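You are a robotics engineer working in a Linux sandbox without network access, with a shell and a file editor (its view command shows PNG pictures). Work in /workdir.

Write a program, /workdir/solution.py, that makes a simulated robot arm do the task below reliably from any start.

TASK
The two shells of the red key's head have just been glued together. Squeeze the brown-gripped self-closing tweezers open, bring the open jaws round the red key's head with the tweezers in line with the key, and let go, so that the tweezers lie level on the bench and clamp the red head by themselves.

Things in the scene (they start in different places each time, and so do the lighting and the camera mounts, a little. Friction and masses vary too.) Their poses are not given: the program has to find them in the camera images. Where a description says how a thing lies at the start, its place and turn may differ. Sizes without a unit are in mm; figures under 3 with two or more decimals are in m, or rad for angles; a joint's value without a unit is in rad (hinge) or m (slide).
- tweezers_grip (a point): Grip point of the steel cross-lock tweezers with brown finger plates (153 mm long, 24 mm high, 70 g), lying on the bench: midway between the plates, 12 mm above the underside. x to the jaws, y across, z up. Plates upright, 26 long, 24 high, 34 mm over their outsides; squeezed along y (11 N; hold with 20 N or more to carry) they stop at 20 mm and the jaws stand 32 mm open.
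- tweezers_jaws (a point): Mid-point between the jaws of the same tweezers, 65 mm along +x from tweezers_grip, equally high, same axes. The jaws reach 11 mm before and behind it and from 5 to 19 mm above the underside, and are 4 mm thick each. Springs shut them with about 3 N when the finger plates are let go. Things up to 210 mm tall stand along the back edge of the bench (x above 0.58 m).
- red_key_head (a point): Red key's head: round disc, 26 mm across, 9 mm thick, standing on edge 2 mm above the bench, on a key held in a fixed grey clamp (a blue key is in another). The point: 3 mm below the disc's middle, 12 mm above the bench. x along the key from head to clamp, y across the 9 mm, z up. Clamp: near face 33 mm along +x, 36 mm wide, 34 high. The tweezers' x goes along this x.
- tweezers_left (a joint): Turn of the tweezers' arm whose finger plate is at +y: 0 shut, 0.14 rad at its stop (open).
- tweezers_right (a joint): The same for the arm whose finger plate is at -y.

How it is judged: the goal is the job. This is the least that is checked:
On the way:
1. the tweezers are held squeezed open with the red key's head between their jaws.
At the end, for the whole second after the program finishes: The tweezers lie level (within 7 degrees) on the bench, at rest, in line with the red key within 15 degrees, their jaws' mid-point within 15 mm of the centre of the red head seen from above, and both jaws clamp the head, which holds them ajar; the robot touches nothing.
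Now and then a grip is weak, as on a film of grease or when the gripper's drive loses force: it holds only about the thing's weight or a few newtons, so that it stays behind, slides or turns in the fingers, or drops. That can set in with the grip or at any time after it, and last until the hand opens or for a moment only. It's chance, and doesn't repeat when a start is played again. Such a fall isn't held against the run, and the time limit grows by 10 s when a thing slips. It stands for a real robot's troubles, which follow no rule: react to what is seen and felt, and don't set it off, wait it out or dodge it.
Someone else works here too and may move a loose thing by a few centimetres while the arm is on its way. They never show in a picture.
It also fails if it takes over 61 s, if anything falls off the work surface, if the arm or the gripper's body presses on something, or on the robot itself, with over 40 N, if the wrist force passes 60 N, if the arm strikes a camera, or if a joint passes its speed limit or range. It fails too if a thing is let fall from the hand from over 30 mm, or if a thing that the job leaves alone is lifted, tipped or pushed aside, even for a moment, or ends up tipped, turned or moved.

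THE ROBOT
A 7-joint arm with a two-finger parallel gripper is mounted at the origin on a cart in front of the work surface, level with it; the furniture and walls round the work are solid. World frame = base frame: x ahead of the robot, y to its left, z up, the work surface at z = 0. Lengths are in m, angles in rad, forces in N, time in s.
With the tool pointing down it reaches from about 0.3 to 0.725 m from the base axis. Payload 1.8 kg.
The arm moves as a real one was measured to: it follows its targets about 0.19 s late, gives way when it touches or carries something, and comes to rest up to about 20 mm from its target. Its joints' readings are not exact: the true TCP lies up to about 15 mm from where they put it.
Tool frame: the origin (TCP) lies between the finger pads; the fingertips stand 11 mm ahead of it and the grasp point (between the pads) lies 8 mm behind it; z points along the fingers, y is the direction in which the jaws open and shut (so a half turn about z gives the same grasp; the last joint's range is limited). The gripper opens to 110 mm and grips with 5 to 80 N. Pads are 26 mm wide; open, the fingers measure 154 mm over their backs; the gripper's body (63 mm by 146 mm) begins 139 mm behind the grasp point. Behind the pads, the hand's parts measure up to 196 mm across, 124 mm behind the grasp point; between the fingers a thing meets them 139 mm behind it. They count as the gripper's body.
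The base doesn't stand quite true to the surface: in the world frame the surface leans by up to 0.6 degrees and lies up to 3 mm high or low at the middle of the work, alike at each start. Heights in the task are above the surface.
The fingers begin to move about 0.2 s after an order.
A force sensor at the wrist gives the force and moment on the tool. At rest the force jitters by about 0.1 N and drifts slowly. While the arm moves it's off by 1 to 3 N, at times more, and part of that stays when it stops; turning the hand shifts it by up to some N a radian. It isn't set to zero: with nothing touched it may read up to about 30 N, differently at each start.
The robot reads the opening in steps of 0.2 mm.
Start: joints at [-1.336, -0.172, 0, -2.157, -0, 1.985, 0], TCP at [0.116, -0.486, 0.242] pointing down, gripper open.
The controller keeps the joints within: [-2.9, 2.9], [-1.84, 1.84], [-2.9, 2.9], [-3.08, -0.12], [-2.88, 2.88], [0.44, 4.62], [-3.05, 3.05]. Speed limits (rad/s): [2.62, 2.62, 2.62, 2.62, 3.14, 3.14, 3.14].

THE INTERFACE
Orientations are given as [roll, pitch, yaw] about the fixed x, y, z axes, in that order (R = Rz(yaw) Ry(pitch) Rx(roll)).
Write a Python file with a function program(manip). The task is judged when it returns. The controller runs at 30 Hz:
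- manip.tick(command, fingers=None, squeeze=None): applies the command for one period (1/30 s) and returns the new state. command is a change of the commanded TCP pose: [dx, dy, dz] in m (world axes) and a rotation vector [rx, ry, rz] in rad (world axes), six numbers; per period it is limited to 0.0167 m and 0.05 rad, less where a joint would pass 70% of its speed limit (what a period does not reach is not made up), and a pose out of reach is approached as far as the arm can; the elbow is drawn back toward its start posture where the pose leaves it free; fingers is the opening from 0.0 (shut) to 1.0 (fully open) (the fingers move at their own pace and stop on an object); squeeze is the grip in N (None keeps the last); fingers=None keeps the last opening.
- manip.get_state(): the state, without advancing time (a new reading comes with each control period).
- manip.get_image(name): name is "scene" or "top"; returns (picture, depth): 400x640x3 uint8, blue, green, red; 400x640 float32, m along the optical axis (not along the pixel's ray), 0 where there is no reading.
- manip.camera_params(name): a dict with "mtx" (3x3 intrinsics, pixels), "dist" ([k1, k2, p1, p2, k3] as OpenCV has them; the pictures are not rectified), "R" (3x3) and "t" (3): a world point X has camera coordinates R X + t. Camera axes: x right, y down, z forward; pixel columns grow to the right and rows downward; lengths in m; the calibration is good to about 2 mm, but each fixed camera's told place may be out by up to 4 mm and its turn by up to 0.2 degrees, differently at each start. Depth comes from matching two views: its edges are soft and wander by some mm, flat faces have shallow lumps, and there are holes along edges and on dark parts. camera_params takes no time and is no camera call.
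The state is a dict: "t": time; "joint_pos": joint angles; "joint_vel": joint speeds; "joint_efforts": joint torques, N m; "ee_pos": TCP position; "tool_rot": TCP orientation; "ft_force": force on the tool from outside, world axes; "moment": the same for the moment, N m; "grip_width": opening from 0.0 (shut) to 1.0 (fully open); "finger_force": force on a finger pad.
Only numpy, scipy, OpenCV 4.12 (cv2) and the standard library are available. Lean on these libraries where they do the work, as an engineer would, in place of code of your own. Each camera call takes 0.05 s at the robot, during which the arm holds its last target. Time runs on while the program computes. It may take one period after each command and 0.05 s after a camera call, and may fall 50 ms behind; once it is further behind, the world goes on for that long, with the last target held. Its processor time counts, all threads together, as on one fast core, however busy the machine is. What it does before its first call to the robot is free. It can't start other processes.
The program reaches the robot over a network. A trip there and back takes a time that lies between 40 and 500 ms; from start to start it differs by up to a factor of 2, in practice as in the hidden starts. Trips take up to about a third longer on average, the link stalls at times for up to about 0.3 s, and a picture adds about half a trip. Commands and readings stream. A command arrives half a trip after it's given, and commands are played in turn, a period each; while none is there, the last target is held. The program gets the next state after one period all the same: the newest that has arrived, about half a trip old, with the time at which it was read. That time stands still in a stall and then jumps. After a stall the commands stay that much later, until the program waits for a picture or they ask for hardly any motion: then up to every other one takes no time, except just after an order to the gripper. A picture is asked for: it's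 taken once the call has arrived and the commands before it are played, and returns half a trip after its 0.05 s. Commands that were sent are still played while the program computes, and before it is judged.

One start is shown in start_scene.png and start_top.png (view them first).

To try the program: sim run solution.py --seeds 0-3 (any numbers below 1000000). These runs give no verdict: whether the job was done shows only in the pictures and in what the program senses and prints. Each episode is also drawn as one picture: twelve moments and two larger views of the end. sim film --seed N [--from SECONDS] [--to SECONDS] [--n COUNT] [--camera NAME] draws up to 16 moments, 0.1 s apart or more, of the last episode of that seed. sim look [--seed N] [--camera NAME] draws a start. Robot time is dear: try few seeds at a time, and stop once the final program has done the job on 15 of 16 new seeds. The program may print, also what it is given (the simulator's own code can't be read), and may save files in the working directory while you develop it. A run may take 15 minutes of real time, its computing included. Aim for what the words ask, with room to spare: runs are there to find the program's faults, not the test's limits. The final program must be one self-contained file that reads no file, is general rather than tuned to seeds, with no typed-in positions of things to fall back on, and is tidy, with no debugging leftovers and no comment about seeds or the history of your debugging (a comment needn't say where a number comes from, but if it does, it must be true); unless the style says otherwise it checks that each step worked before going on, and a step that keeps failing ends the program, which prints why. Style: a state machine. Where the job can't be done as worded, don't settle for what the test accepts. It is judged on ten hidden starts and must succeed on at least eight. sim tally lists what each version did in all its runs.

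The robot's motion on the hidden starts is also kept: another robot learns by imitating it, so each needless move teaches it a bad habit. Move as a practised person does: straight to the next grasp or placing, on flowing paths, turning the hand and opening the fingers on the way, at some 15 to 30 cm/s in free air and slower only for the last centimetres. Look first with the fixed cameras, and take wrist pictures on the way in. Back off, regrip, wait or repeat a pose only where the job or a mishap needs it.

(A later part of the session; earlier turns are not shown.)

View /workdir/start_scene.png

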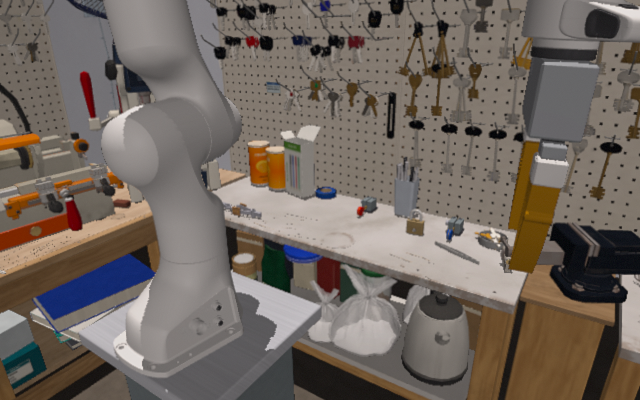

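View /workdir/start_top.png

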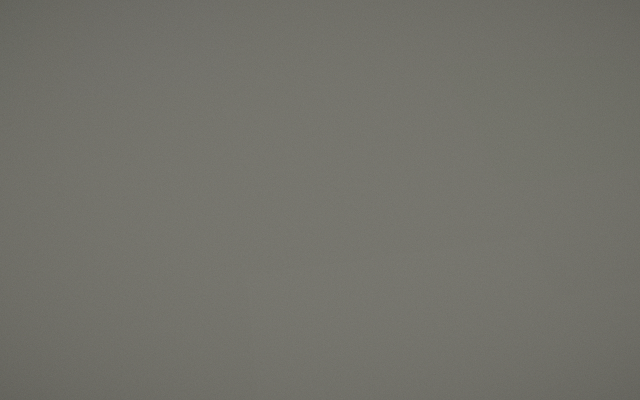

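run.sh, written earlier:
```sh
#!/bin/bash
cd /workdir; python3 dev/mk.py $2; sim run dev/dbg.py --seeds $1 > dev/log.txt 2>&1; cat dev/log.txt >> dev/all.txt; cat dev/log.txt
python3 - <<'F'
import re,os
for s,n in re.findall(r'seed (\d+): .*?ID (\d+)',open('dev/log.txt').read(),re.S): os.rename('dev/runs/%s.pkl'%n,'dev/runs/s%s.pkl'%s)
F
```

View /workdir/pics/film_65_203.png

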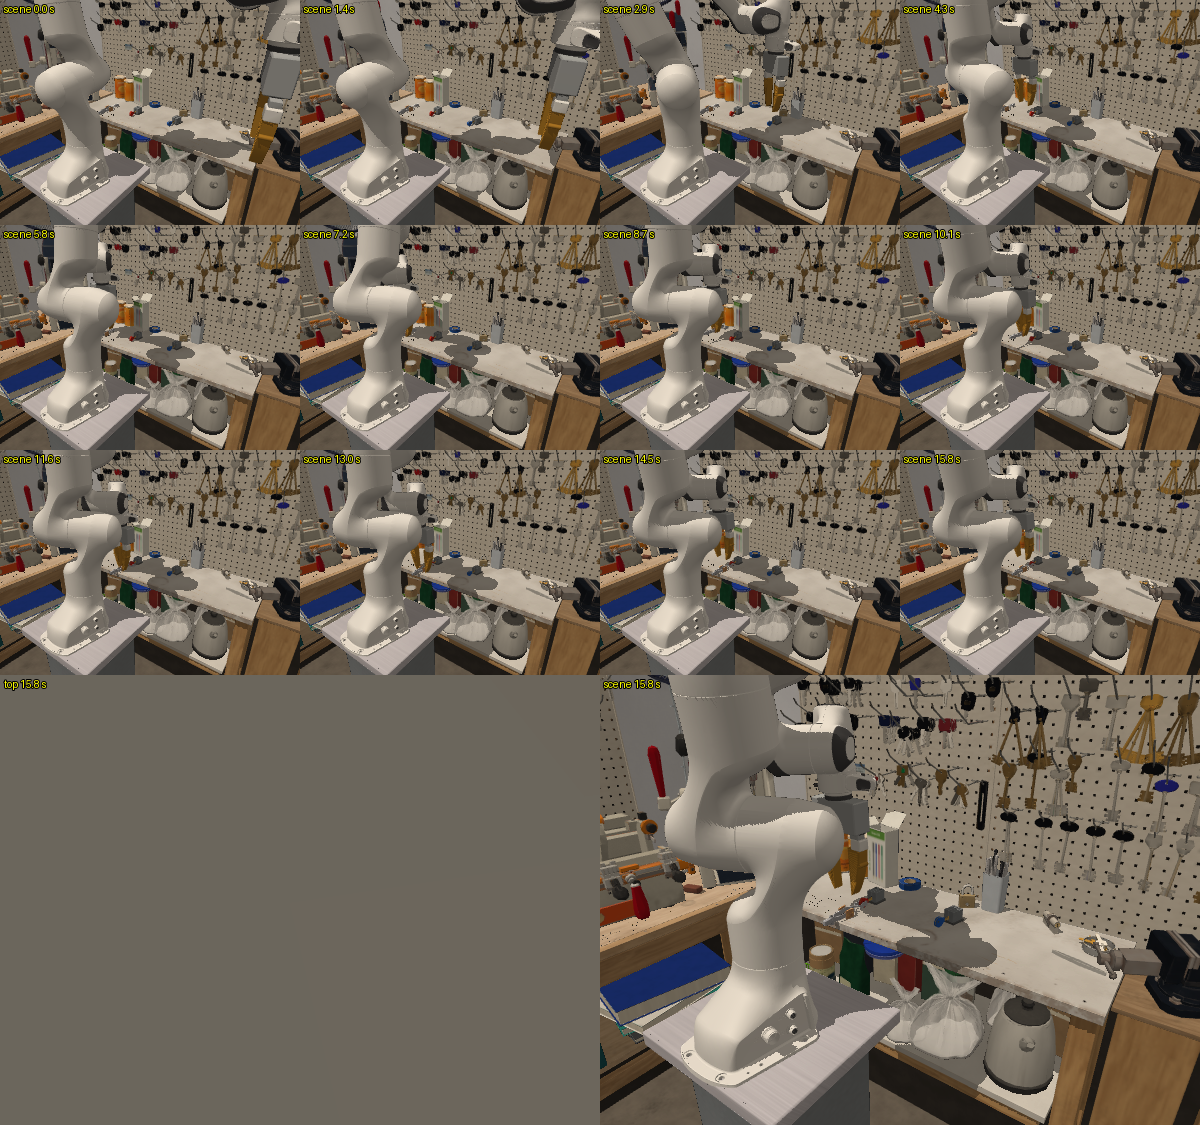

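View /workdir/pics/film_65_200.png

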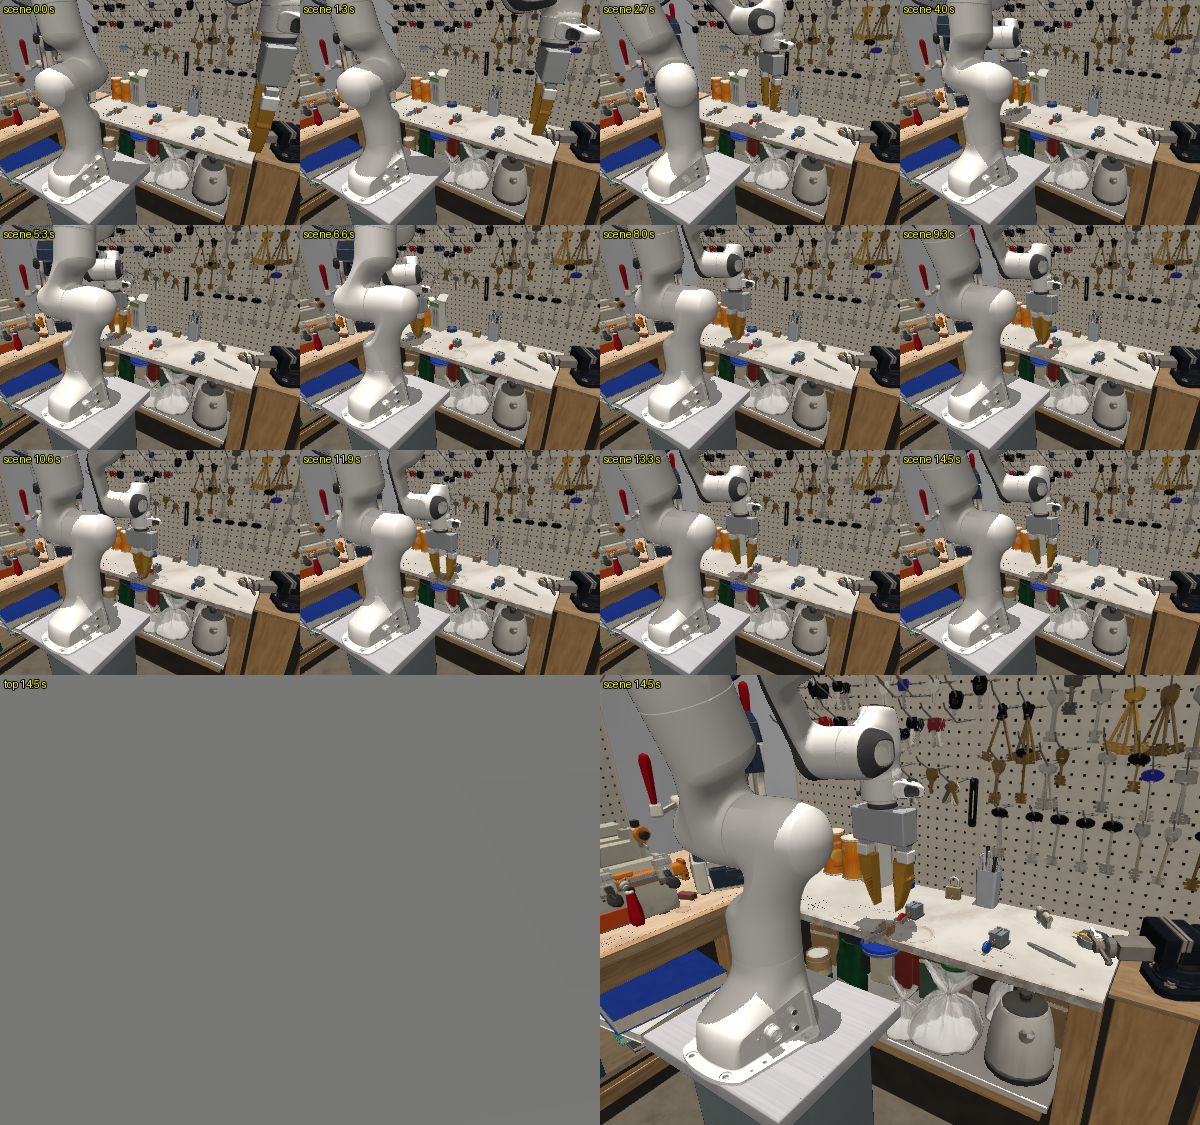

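```bash
cd /workdir; sim run solution.py --seeds 204-209
```

```text
seed 204: ran (23.44 s, 0.66 s of it while the program computed)
  peaks (forces smoothed over 0.04 s; joint_speed as a share of its limit): {'wrist_N': 9.7, 'joint_speed': 0.28}
  printed:
    13.5 s: the tweezers do not clamp the head squarely
    22.0 s: done; the jaws are +0.8 mm along and +4.5 mm across from the head's middle, +8.5 degrees from its line
seed 205: ran (15.42 s, 0.52 s of it while the program computed)
  peaks (forces smoothed over 0.04 s; joint_speed as a share of its limit): {'wrist_N': 7.16, 'joint_speed': 0.2}; upsets: ['tweezers was moved 21 mm at 3.7 s']
  printed:
    4.8 s: the tweezers have been moved by 20 mm
    13.9 s: done; the jaws are -4.0 mm along and +1.1 mm across from the head's middle, +8.2 degrees from its line
seed 206: ran (15.98 s, 0.62 s of it while the program computed)
  peaks (forces smoothed over 0.04 s; joint_speed as a share of its limit): {'wrist_N': 9.92, 'joint_speed': 0.46}; upsets: ['tweezers was moved 22 mm at 3.4 s']
  printed:
    4.4 s: the tweezers have been moved by 22 mm
    14.5 s: done; the jaws are +0.4 mm along and -1.6 mm across from the head's middle, -0.6 degrees from its line
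seed 207: ran (17.28 s, 0.58 s of it while the program computed)
  peaks (forces smoothed over 0.04 s; joint_speed as a share of its limit): {'wrist_N': 7.01, 'joint_speed': 0.28}; upsets: ['tweezers was moved 16 mm at 3.4 s']
  printed:
    4.7 s: the tweezers have been moved by 18 mm
    15.7 s: done; the jaws are -0.1 mm along and -0.9 mm across from the head's middle, -0.0 degrees from its line
seed 208: ran (17.42 s, 0.47 s of it while the program computed)
  peaks (forces smoothed over 0.04 s; joint_speed as a share of its limit): {'wrist_N': 10.19, 'joint_speed': 0.21}
  printed:
    15.9 s: done; the jaws are +1.1 mm along and +1.4 mm across from the head's middle, -1.6 degrees from its line
seed 209: ran (17.9 s, 0.59 s of it while the program computed)
  peaks (forces smoothed over 0.04 s; joint_speed as a share of its limit): {'wrist_N': 8.74, 'joint_speed': 0.38}
  printed:
    16.4 s: done; the jaws are +2.1 mm along and -0.2 mm across from the head's middle, +2.5 degrees from its line
seed 204 drawn, picture: /workdir/pics/film_71_204.png
seed 205 drawn, picture: /workdir/pics/film_71_205.png
seed 206 drawn, picture: /workdir/pics/film_71_206.png
seed 207 drawn, picture: /workdir/pics/film_71_207.png
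seed 208 drawn, picture: /workdir/pics/film_71_208.png
seed 209 drawn, picture: /workdir/pics/film_71_209.png
6 run
```

```bash
cd /workdir; cat dev/run.sh dev/show.py; dev/run.sh 204 2>&1 | tail -60
```

View /workdir/pics/film_71_204.png

```text
#!/bin/bash
cd /workdir; python3 dev/mk.py $2; sim run dev/dbg.py --seeds $1 > dev/log.txt 2>&1; cat dev/log.txt >> dev/all.txt; cat dev/log.txt
python3 - <<'F'
import re,os
for s,n in re.findall(r'seed (\d+): .*?ID (\d+)',open('dev/log.txt').read(),re.S): os.rename('dev/runs/%s.pkl'%n,'dev/runs/s%s.pkl'%s)
F
import sys
from lib import *
T=[]
for n in sys.argv[2:]:
    L,P,p=pickle.load(open('runs/s%s.pkl'%n,'rb'));row=[]
    for im,d,s,h,m,tw,key in P[1:]:
        c=s['ee_pos'].copy();c[2]=.035
        if not h and tw is not None:c[:2]=tw[:2]
        u,v=proj(c,p)[0];k=5;o=cv2.warpAffine(im,np.array([[k,0,200-k*u],[0,k,190-k*v]]),(400,330),flags=cv2.INTER_CUBIC);cv2.putText(o,'%s %.1f'%(n,s['t']),(3,15),0,.6,(255,0,0),2);row.append(o)
    T+=row
N=int(sys.argv[1]);T+=[T[0]*0]*(-len(T)%N);cv2.imwrite('a.png',np.vstack([np.hstack(T[i:i+N]) for i in range(0,len(T),N)]))
seed 204: ran (14.98 s, 0.42 s of it while the program computed)
  peaks (forces smoothed over 0.04 s; joint_speed as a share of its limit): {'wrist_N': 8.08, 'joint_speed': 0.28}
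  printed:
    state survey 0.0 [ 0.116 -0.486  0.241  0.002  0.001 -1.336] 110.026 12.0
    hand 0.856 [0. 0. 0. 0. 0. 0.] [  2.477   6.915  -8.297  34.287 -10.421 -33.731]
    cands [(0.93, array([0.449, 0.315, 5.985]))]
    found [ 0.418  0.152 -0.232] [0.449 0.315 5.985] 0.34
    state approach 0.225 [ 0.119 -0.479  0.233  0.036 -0.01  -1.37 ] 110.026 12.0
    hand 1.14 [ -6.082  -2.794  -6.785  12.046  29.106 -39.478] [-10.548   0.475  -5.524  19.223  27.983 -45.572]
    relook [0.45  0.317 5.948] [ 0.001  0.001 -0.037] 0.918
    state grasp 4.208 [ 0.443  0.179  0.1    0.002  0.01  -0.466] 67.967 12.079
    closing [-2.515 -4.427  1.448 -3.51   8.325  0.946] [-0.257 -1.263  0.741]
    state squeeze 6.183 [ 0.447  0.311  0.016 -0.013  0.003 -0.308] 67.967 12.322
    held [-0.003  0.003 -0.012] 1.0
    state carry 6.742 [ 0.452  0.313  0.014 -0.022 -0.014 -0.302] 18.674 12.322
    state aim 8.508 [ 0.361  0.169  0.073 -0.035  0.006 -0.243] 18.338 12.263
    hand 0.449 [-10.817  -2.099  -5.318  10.489  26.874 -46.932] [ -9.624  -3.264  -4.336  13.711  25.203 -47.886]
    hold 1.0 [-0.006  0.006 -0.02 ] 104.234
    hold -1.0 [-0.012  0.003 -0.021] 199.272
    state lower 8.842 [ 0.356  0.163  0.075 -0.029 -0.003 -0.241] 18.338 12.263
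    touch [-0.047 -0.44  -1.928  3.839  0.665 10.59 ] [-0.332  1.299  7.511]
    state release 11.283 [ 0.361  0.166  0.017 -0.011 -0.026 -0.223] 18.338 12.263
    state check 13.15 [ 0.37   0.168  0.066 -0.02  -0.04  -0.229] 62.079 12.974
    hand 0.464 [ -9.361  -3.512  -4.697  14.246  25.408 -47.689] [ -8.285  -4.865  -5.771  14.731  26.07  -44.443]
    check [ 0.357  0.162 -0.135] 0.699
    propped [ 0.357  0.162 -0.098  0.001] 4.591 0.699 0.681
    13.5 s: done; the jaws are +2.8 mm along and +1.2 mm across from the head's middle, +5.6 degrees from its line
    ID 202517
seed 204 drawn, picture: /workdir/pics/film_72_204.png
1 run
```

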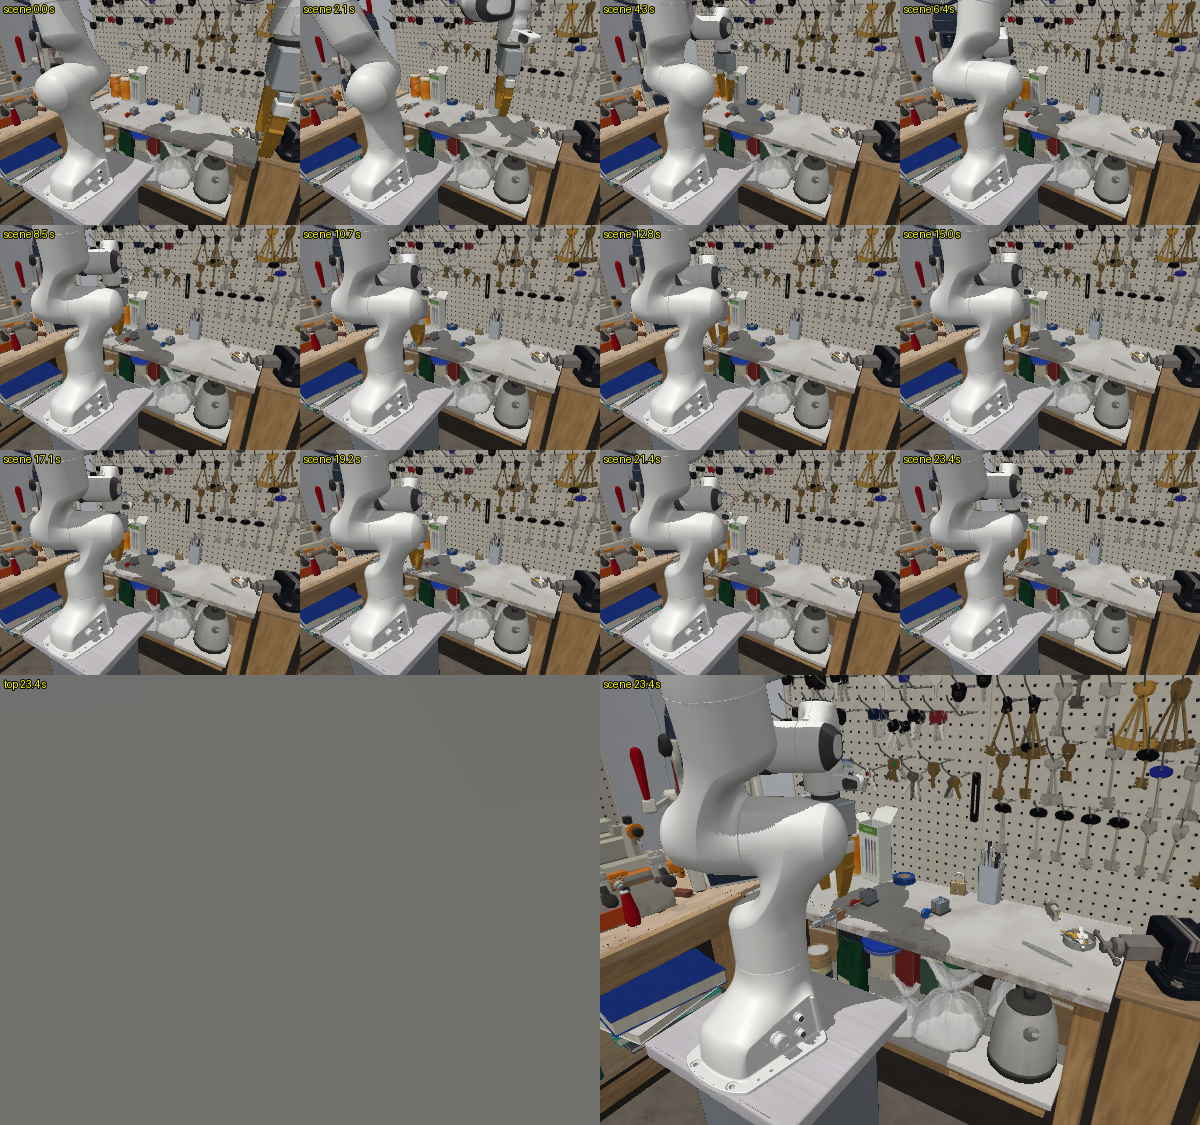

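```bash
cd /workdir/dev; cat lib.py | head -40; ls runs | tr '\n' ' '; cat > chk.py <<'EOF'
import sys,pickle,cv2,numpy as np,builtins
builtins.DBG=lambda *a:None
import importlib,full as F
def load(n):
    L,P,p=pickle.load(open('runs/s%s.pkl'%n,'rb'));cam=F.Camera(p)
    v0=F.View(cam,P[0][0],P[0][1],None,F.LYING_TOP);key=F.find_key(v0)
    hid=F.Relief(v0).feet|v0.outline(F.KEY,key,1)
    v=F.View(cam,P[-1][0],P[-1][1],v0.bench,F.LYING_TOP)
    return v0,v,key,hid,P[-1][5],cam.rectify(P[-1][0]).astype(np.uint8)
if __name__=='__main__':
    rows=[]
    for n in sys.argv[1:]:
        v0,v,key,hid,tw,im=load(n)
        m=F.tweezers_match(v,tw,F.AJAR,hid);s=m.refine(tw)[0]
        print(n,key.round(3),tw.round(3),s.round(3),np.degrees(s[2]-key[2]).round(1))
        def up(a):
            a=a if a.ndim==3 else np.dstack([np.clip(np.nan_to_num(a*1.)*255,0,255).astype(np.uint8)]*3)
            return cv2.resize(a,(390,260),interpolation=cv2.INTER_NEAREST)
        def over(a,pose,c):
            a=a.copy();k=cv2.resize(m.expect(pose)[0],(390,260),interpolation=cv2.INTER_CUBIC)>.5
            cv2.drawContours(a,cv2.findContours(k.astype(np.uint8),cv2.RETR_LIST,1)[0],-1,c,1);return a
        I=cv2.resize(im[m.window],(390,260),interpolation=cv2.INTER_CUBIC);I=cv2.convertScaleAbs(I,alpha=1.4)
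        H=up((v.height[m.window]+.03)/.07)
        rows.append(np.hstack([I,over(over(I,tw,(0,255,0)),s,(0,0,255)),over(over(H,tw,(0,255,0)),s,(0,0,255)),up(m.felt*.6+m.on_bench*.2+m.seen*.2)]))
    cv2.imwrite('a.png',np.vstack(rows))
EOF
python3 chk.py 204 106 21 104
```

View /workdir/dev/a.png

```text
import numpy as np,cv2,pickle,glob
def rays(p):
    u,v=np.meshgrid(np.arange(640.),np.arange(400.))
    n=cv2.undistortPoints(np.stack([u,v],-1).reshape(-1,1,2),p['mtx'],p['dist']).reshape(400,640,2)
    return np.dstack([n,np.ones((400,640))])
def cloud(d,p):
    return (rays(p)*d[...,None]-p['t'])@p['R']
def proj(X,p):
    return cv2.projectPoints(np.asarray(X,float).reshape(-1,3),cv2.Rodrigues(p['R'])[0],p['t'],p['mtx'],p['dist'])[0].reshape(-1,2)
def plot(t,series,name,H=200,W=1800):
    rows=[]
    for lab,Y in series:
        Y=np.asarray(Y,float).reshape(len(t),-1); im=np.full((H,W,3),255,'u1'); lo,hi=np.nanmin(Y),np.nanmax(Y)+1e-9
        X=((t-t[0])/(t[-1]-t[0])*(W-1))
        for k in range(int(t[0])+1,int(t[-1])+1):
            x=int((k-t[0])/(t[-1]-t[0])*(W-1));cv2.line(im,(x,0),(x,H),(225,)*3);cv2.putText(im,str(k),(x,H-3),0,.35,(0,0,0))
        y=int((hi)/(hi-lo)*(H-10)+5);cv2.line(im,(0,y),(W,y),(150,)*3)
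        for j in range(Y.shape[1]):
            cv2.polylines(im,[np.c_[X,(hi-Y[:,j])/(hi-lo)*(H-10)+5].astype('i4')],False,[(0,0,255),(0,160,0),(255,0,0),(0,0,0),(0,200,200),(200,0,200),(200,200,0)][j],1,cv2.LINE_AA)
        cv2.putText(im,'%s [%.3f %.3f]'%(lab,lo,hi),(5,14),0,.5,(0,0,0));im[-1]=0;rows.append(im)
    cv2.imwrite(name,np.vstack(rows))
s1.pkl s10.pkl s100.pkl s101.pkl s102.pkl s103.pkl s104.pkl s105.pkl s106.pkl s107.pkl s108.pkl s109.pkl s110.pkl s111.pkl s204.pkl s21.pkl s22.pkl s25.pkl s30.pkl s32.pkl s37.pkl s43.pkl s44.pkl s47.pkl s58.pkl s59.pkl 204 [ 0.418  0.152 -0.232] [ 0.355  0.167 -0.232] [ 0.357  0.162 -0.135] 5.6
106 [ 0.54   0.038 -0.259] [ 0.477  0.055 -0.259] [ 0.471  0.05  -0.104] 8.9
21 [ 0.484  0.171 -0.306] [ 0.422  0.191 -0.306] [ 0.42   0.185 -0.203] 6.0
104 [ 0.432  0.068 -0.105] [ 0.367  0.075 -0.105] [ 0.368  0.072 -0.067] 2.2
```

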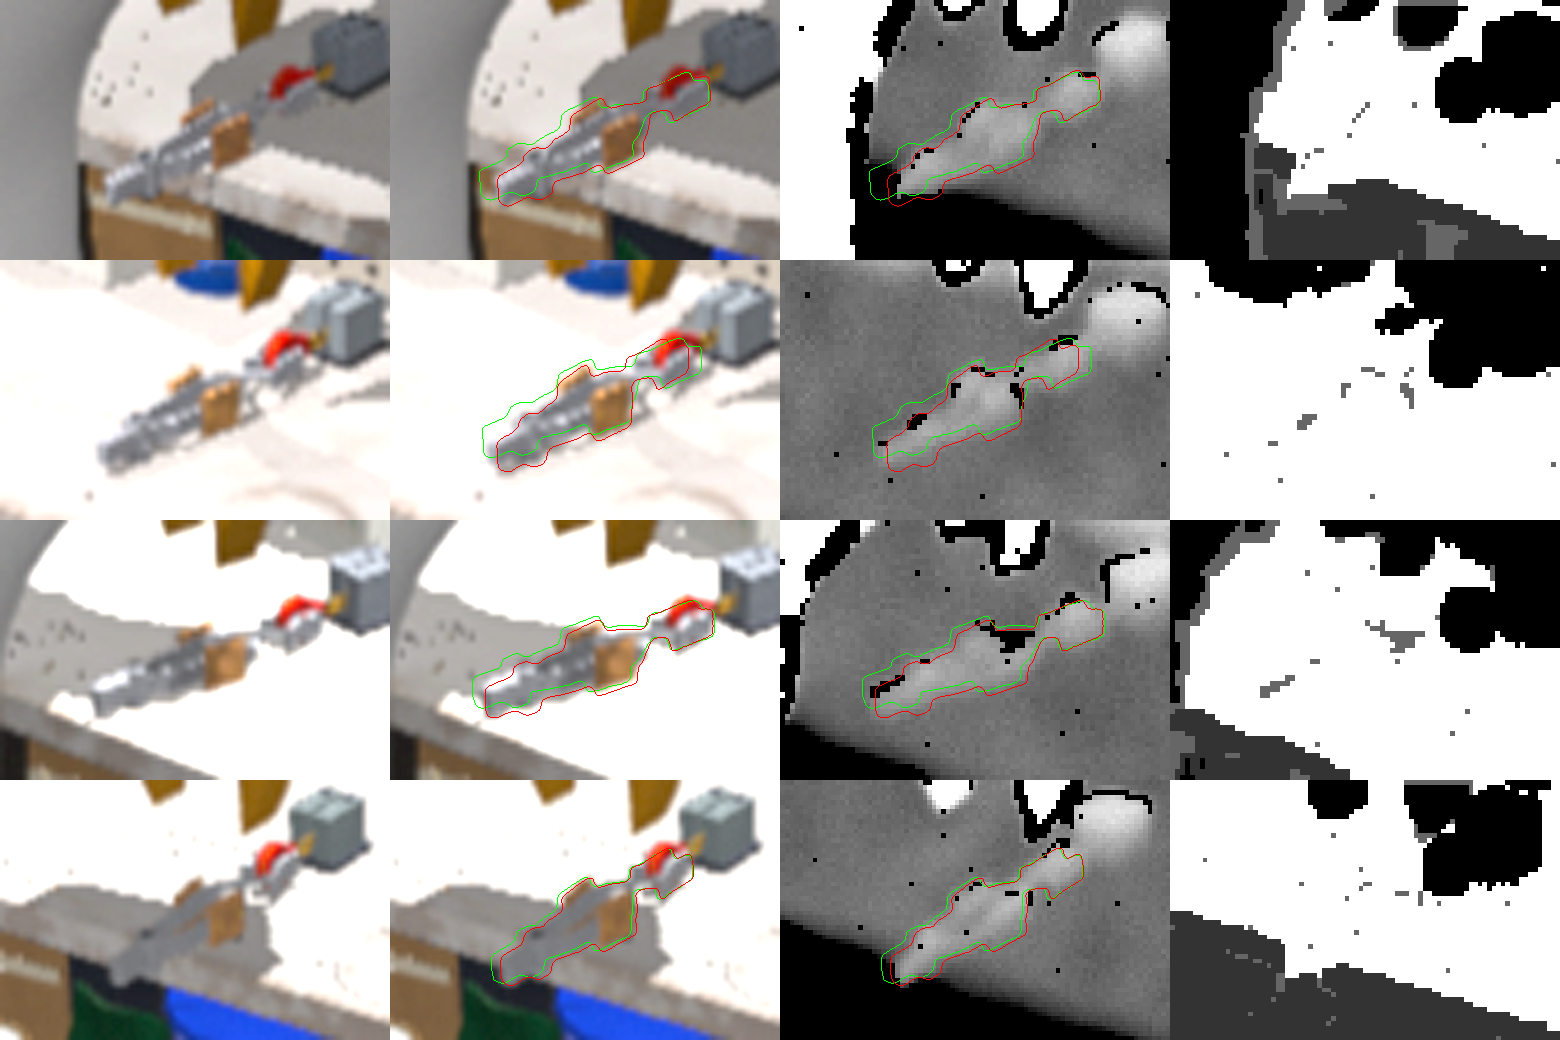

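```bash
cd /workdir/dev; cat > chk2.py <<'EOF'
from chk import *
T=[]
for n in "1 10 100 101 102 103 104 105 106 107 108 109 110 111 204 21 25 30 32 37 43 47 58 59".split():
    try: v0,v,key,hid,tw,im=load(n)
    except Exception as e: print(n,e);continue
    m=F.tweezers_match(v,tw,F.AJAR,hid);s=m.refine(tw)[0]
    L,P,p=pickle.load(open('runs/s%s.pkl'%n,'rb'))
    b=np.arctan2(*(key[:2]-v.camera.pos[:2])[::-1])
    print(n,key.round(3),'end',round(F.wrap(s[2]),3),'diff',np.degrees(F.wrap(s[2]-key[2])).round(1),'lik',round(m.likeness(s),2),'bearing',round(b,2))
    if n in '204 106 21 104 1 10 100 101'.split():
        im0=v0.camera.rectify(P[0][0]).astype(np.uint8)
        sh=F.KEY.at(*v0.bench.frame(key));w=v0.camera.window(sh,7)
        c,t,d=v0.camera.draw(sh,w,v0.bench.depth[w]);k=9
        I=cv2.resize(im0[w],None,fx=k,fy=k,interpolation=cv2.INTER_CUBIC);J=I.copy()
        cv2.drawContours(J,cv2.findContours((cv2.resize(c,None,fx=k,fy=k,interpolation=cv2.INTER_CUBIC)>.5).astype(np.uint8),1,1)[0],-1,(0,255,0),1)
        cv2.putText(I,n,(3,20),0,.7,(255,0,0),2)
        T.append(np.hstack([cv2.resize(a,(400,300)) for a in (I,J)]))
cv2.imwrite('a.png',np.vstack([np.hstack(T[i:i+2]) for i in range(0,8,2)]))
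EOF
python3 chk2.py
```

View /workdir/dev/a.png

```text
1 [ 0.406 -0.186 -0.09 ] end 0.737 diff 47.4 lik 0.09 bearing 0.38
10 [ 0.51  -0.17   0.213] end 0.218 diff 0.3 lik 0.86 bearing 0.34
100 [0.447 0.092 0.234] end 0.246 diff 0.7 lik 0.84 bearing 0.61
101 [ 0.538 -0.176 -0.035] end -0.065 diff -1.7 lik 0.92 bearing 0.34
102 [ 0.444 -0.21   0.038] end 0.038 diff 0.0 lik 0.86 bearing 0.34
103 [0.419 0.113 0.029] end 0.123 diff 5.4 lik 0.7 bearing 0.63
104 [ 0.432  0.068 -0.105] end -0.067 diff 2.2 lik 0.92 bearing 0.59
105 [ 0.52  -0.175  0.03 ] end 0.037 diff 0.4 lik 0.88 bearing 0.36
106 [ 0.54   0.038 -0.259] end -0.104 diff 8.9 lik 0.9 bearing 0.53
107 [ 0.514 -0.127  0.309] end 0.323 diff 0.8 lik 0.75 bearing 0.38
108 [ 0.469 -0.186  0.273] end 0.235 diff -2.2 lik 0.89 bearing 0.33
109 [ 0.511  0.094 -0.022] end 0.029 diff 2.9 lik 0.89 bearing 0.59
110 [ 0.447 -0.012  0.112] end 0.113 diff 0.1 lik 0.9 bearing 0.52
111 [0.527 0.031 0.236] end 0.269 diff 1.9 lik 0.92 bearing 0.52
204 [ 0.418  0.152 -0.232] end -0.135 diff 5.6 lik 0.7 bearing 0.66
21 [ 0.484  0.171 -0.306] end -0.203 diff 6.0 lik 0.89 bearing 0.65
25 [ 0.388 -0.23   0.146] end 0.172 diff 1.5 lik 0.91 bearing 0.35
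30 [ 0.57  -0.007 -0.33 ] end -0.235 diff 5.4 lik 0.92 bearing 0.47
32 [0.489 0.117 0.046] end 0.084 diff 2.2 lik 0.91 bearing 0.62
37 [ 0.46  -0.301 -0.299] end -0.261 diff 2.1 lik 0.91 bearing 0.25
43 [ 0.463 -0.148 -0.13 ] end -0.132 diff -0.1 lik 0.84 bearing 0.4
47 [ 0.452 -0.293  0.212] end 0.217 diff 0.3 lik 0.88 bearing 0.26
58 [ 0.448  0.116 -0.198] end -0.178 diff 1.2 lik 0.87 bearing 0.62
59 [0.4   0.129 0.26 ] end 0.291 diff 1.8 lik 0.69 bearing 0.66
```

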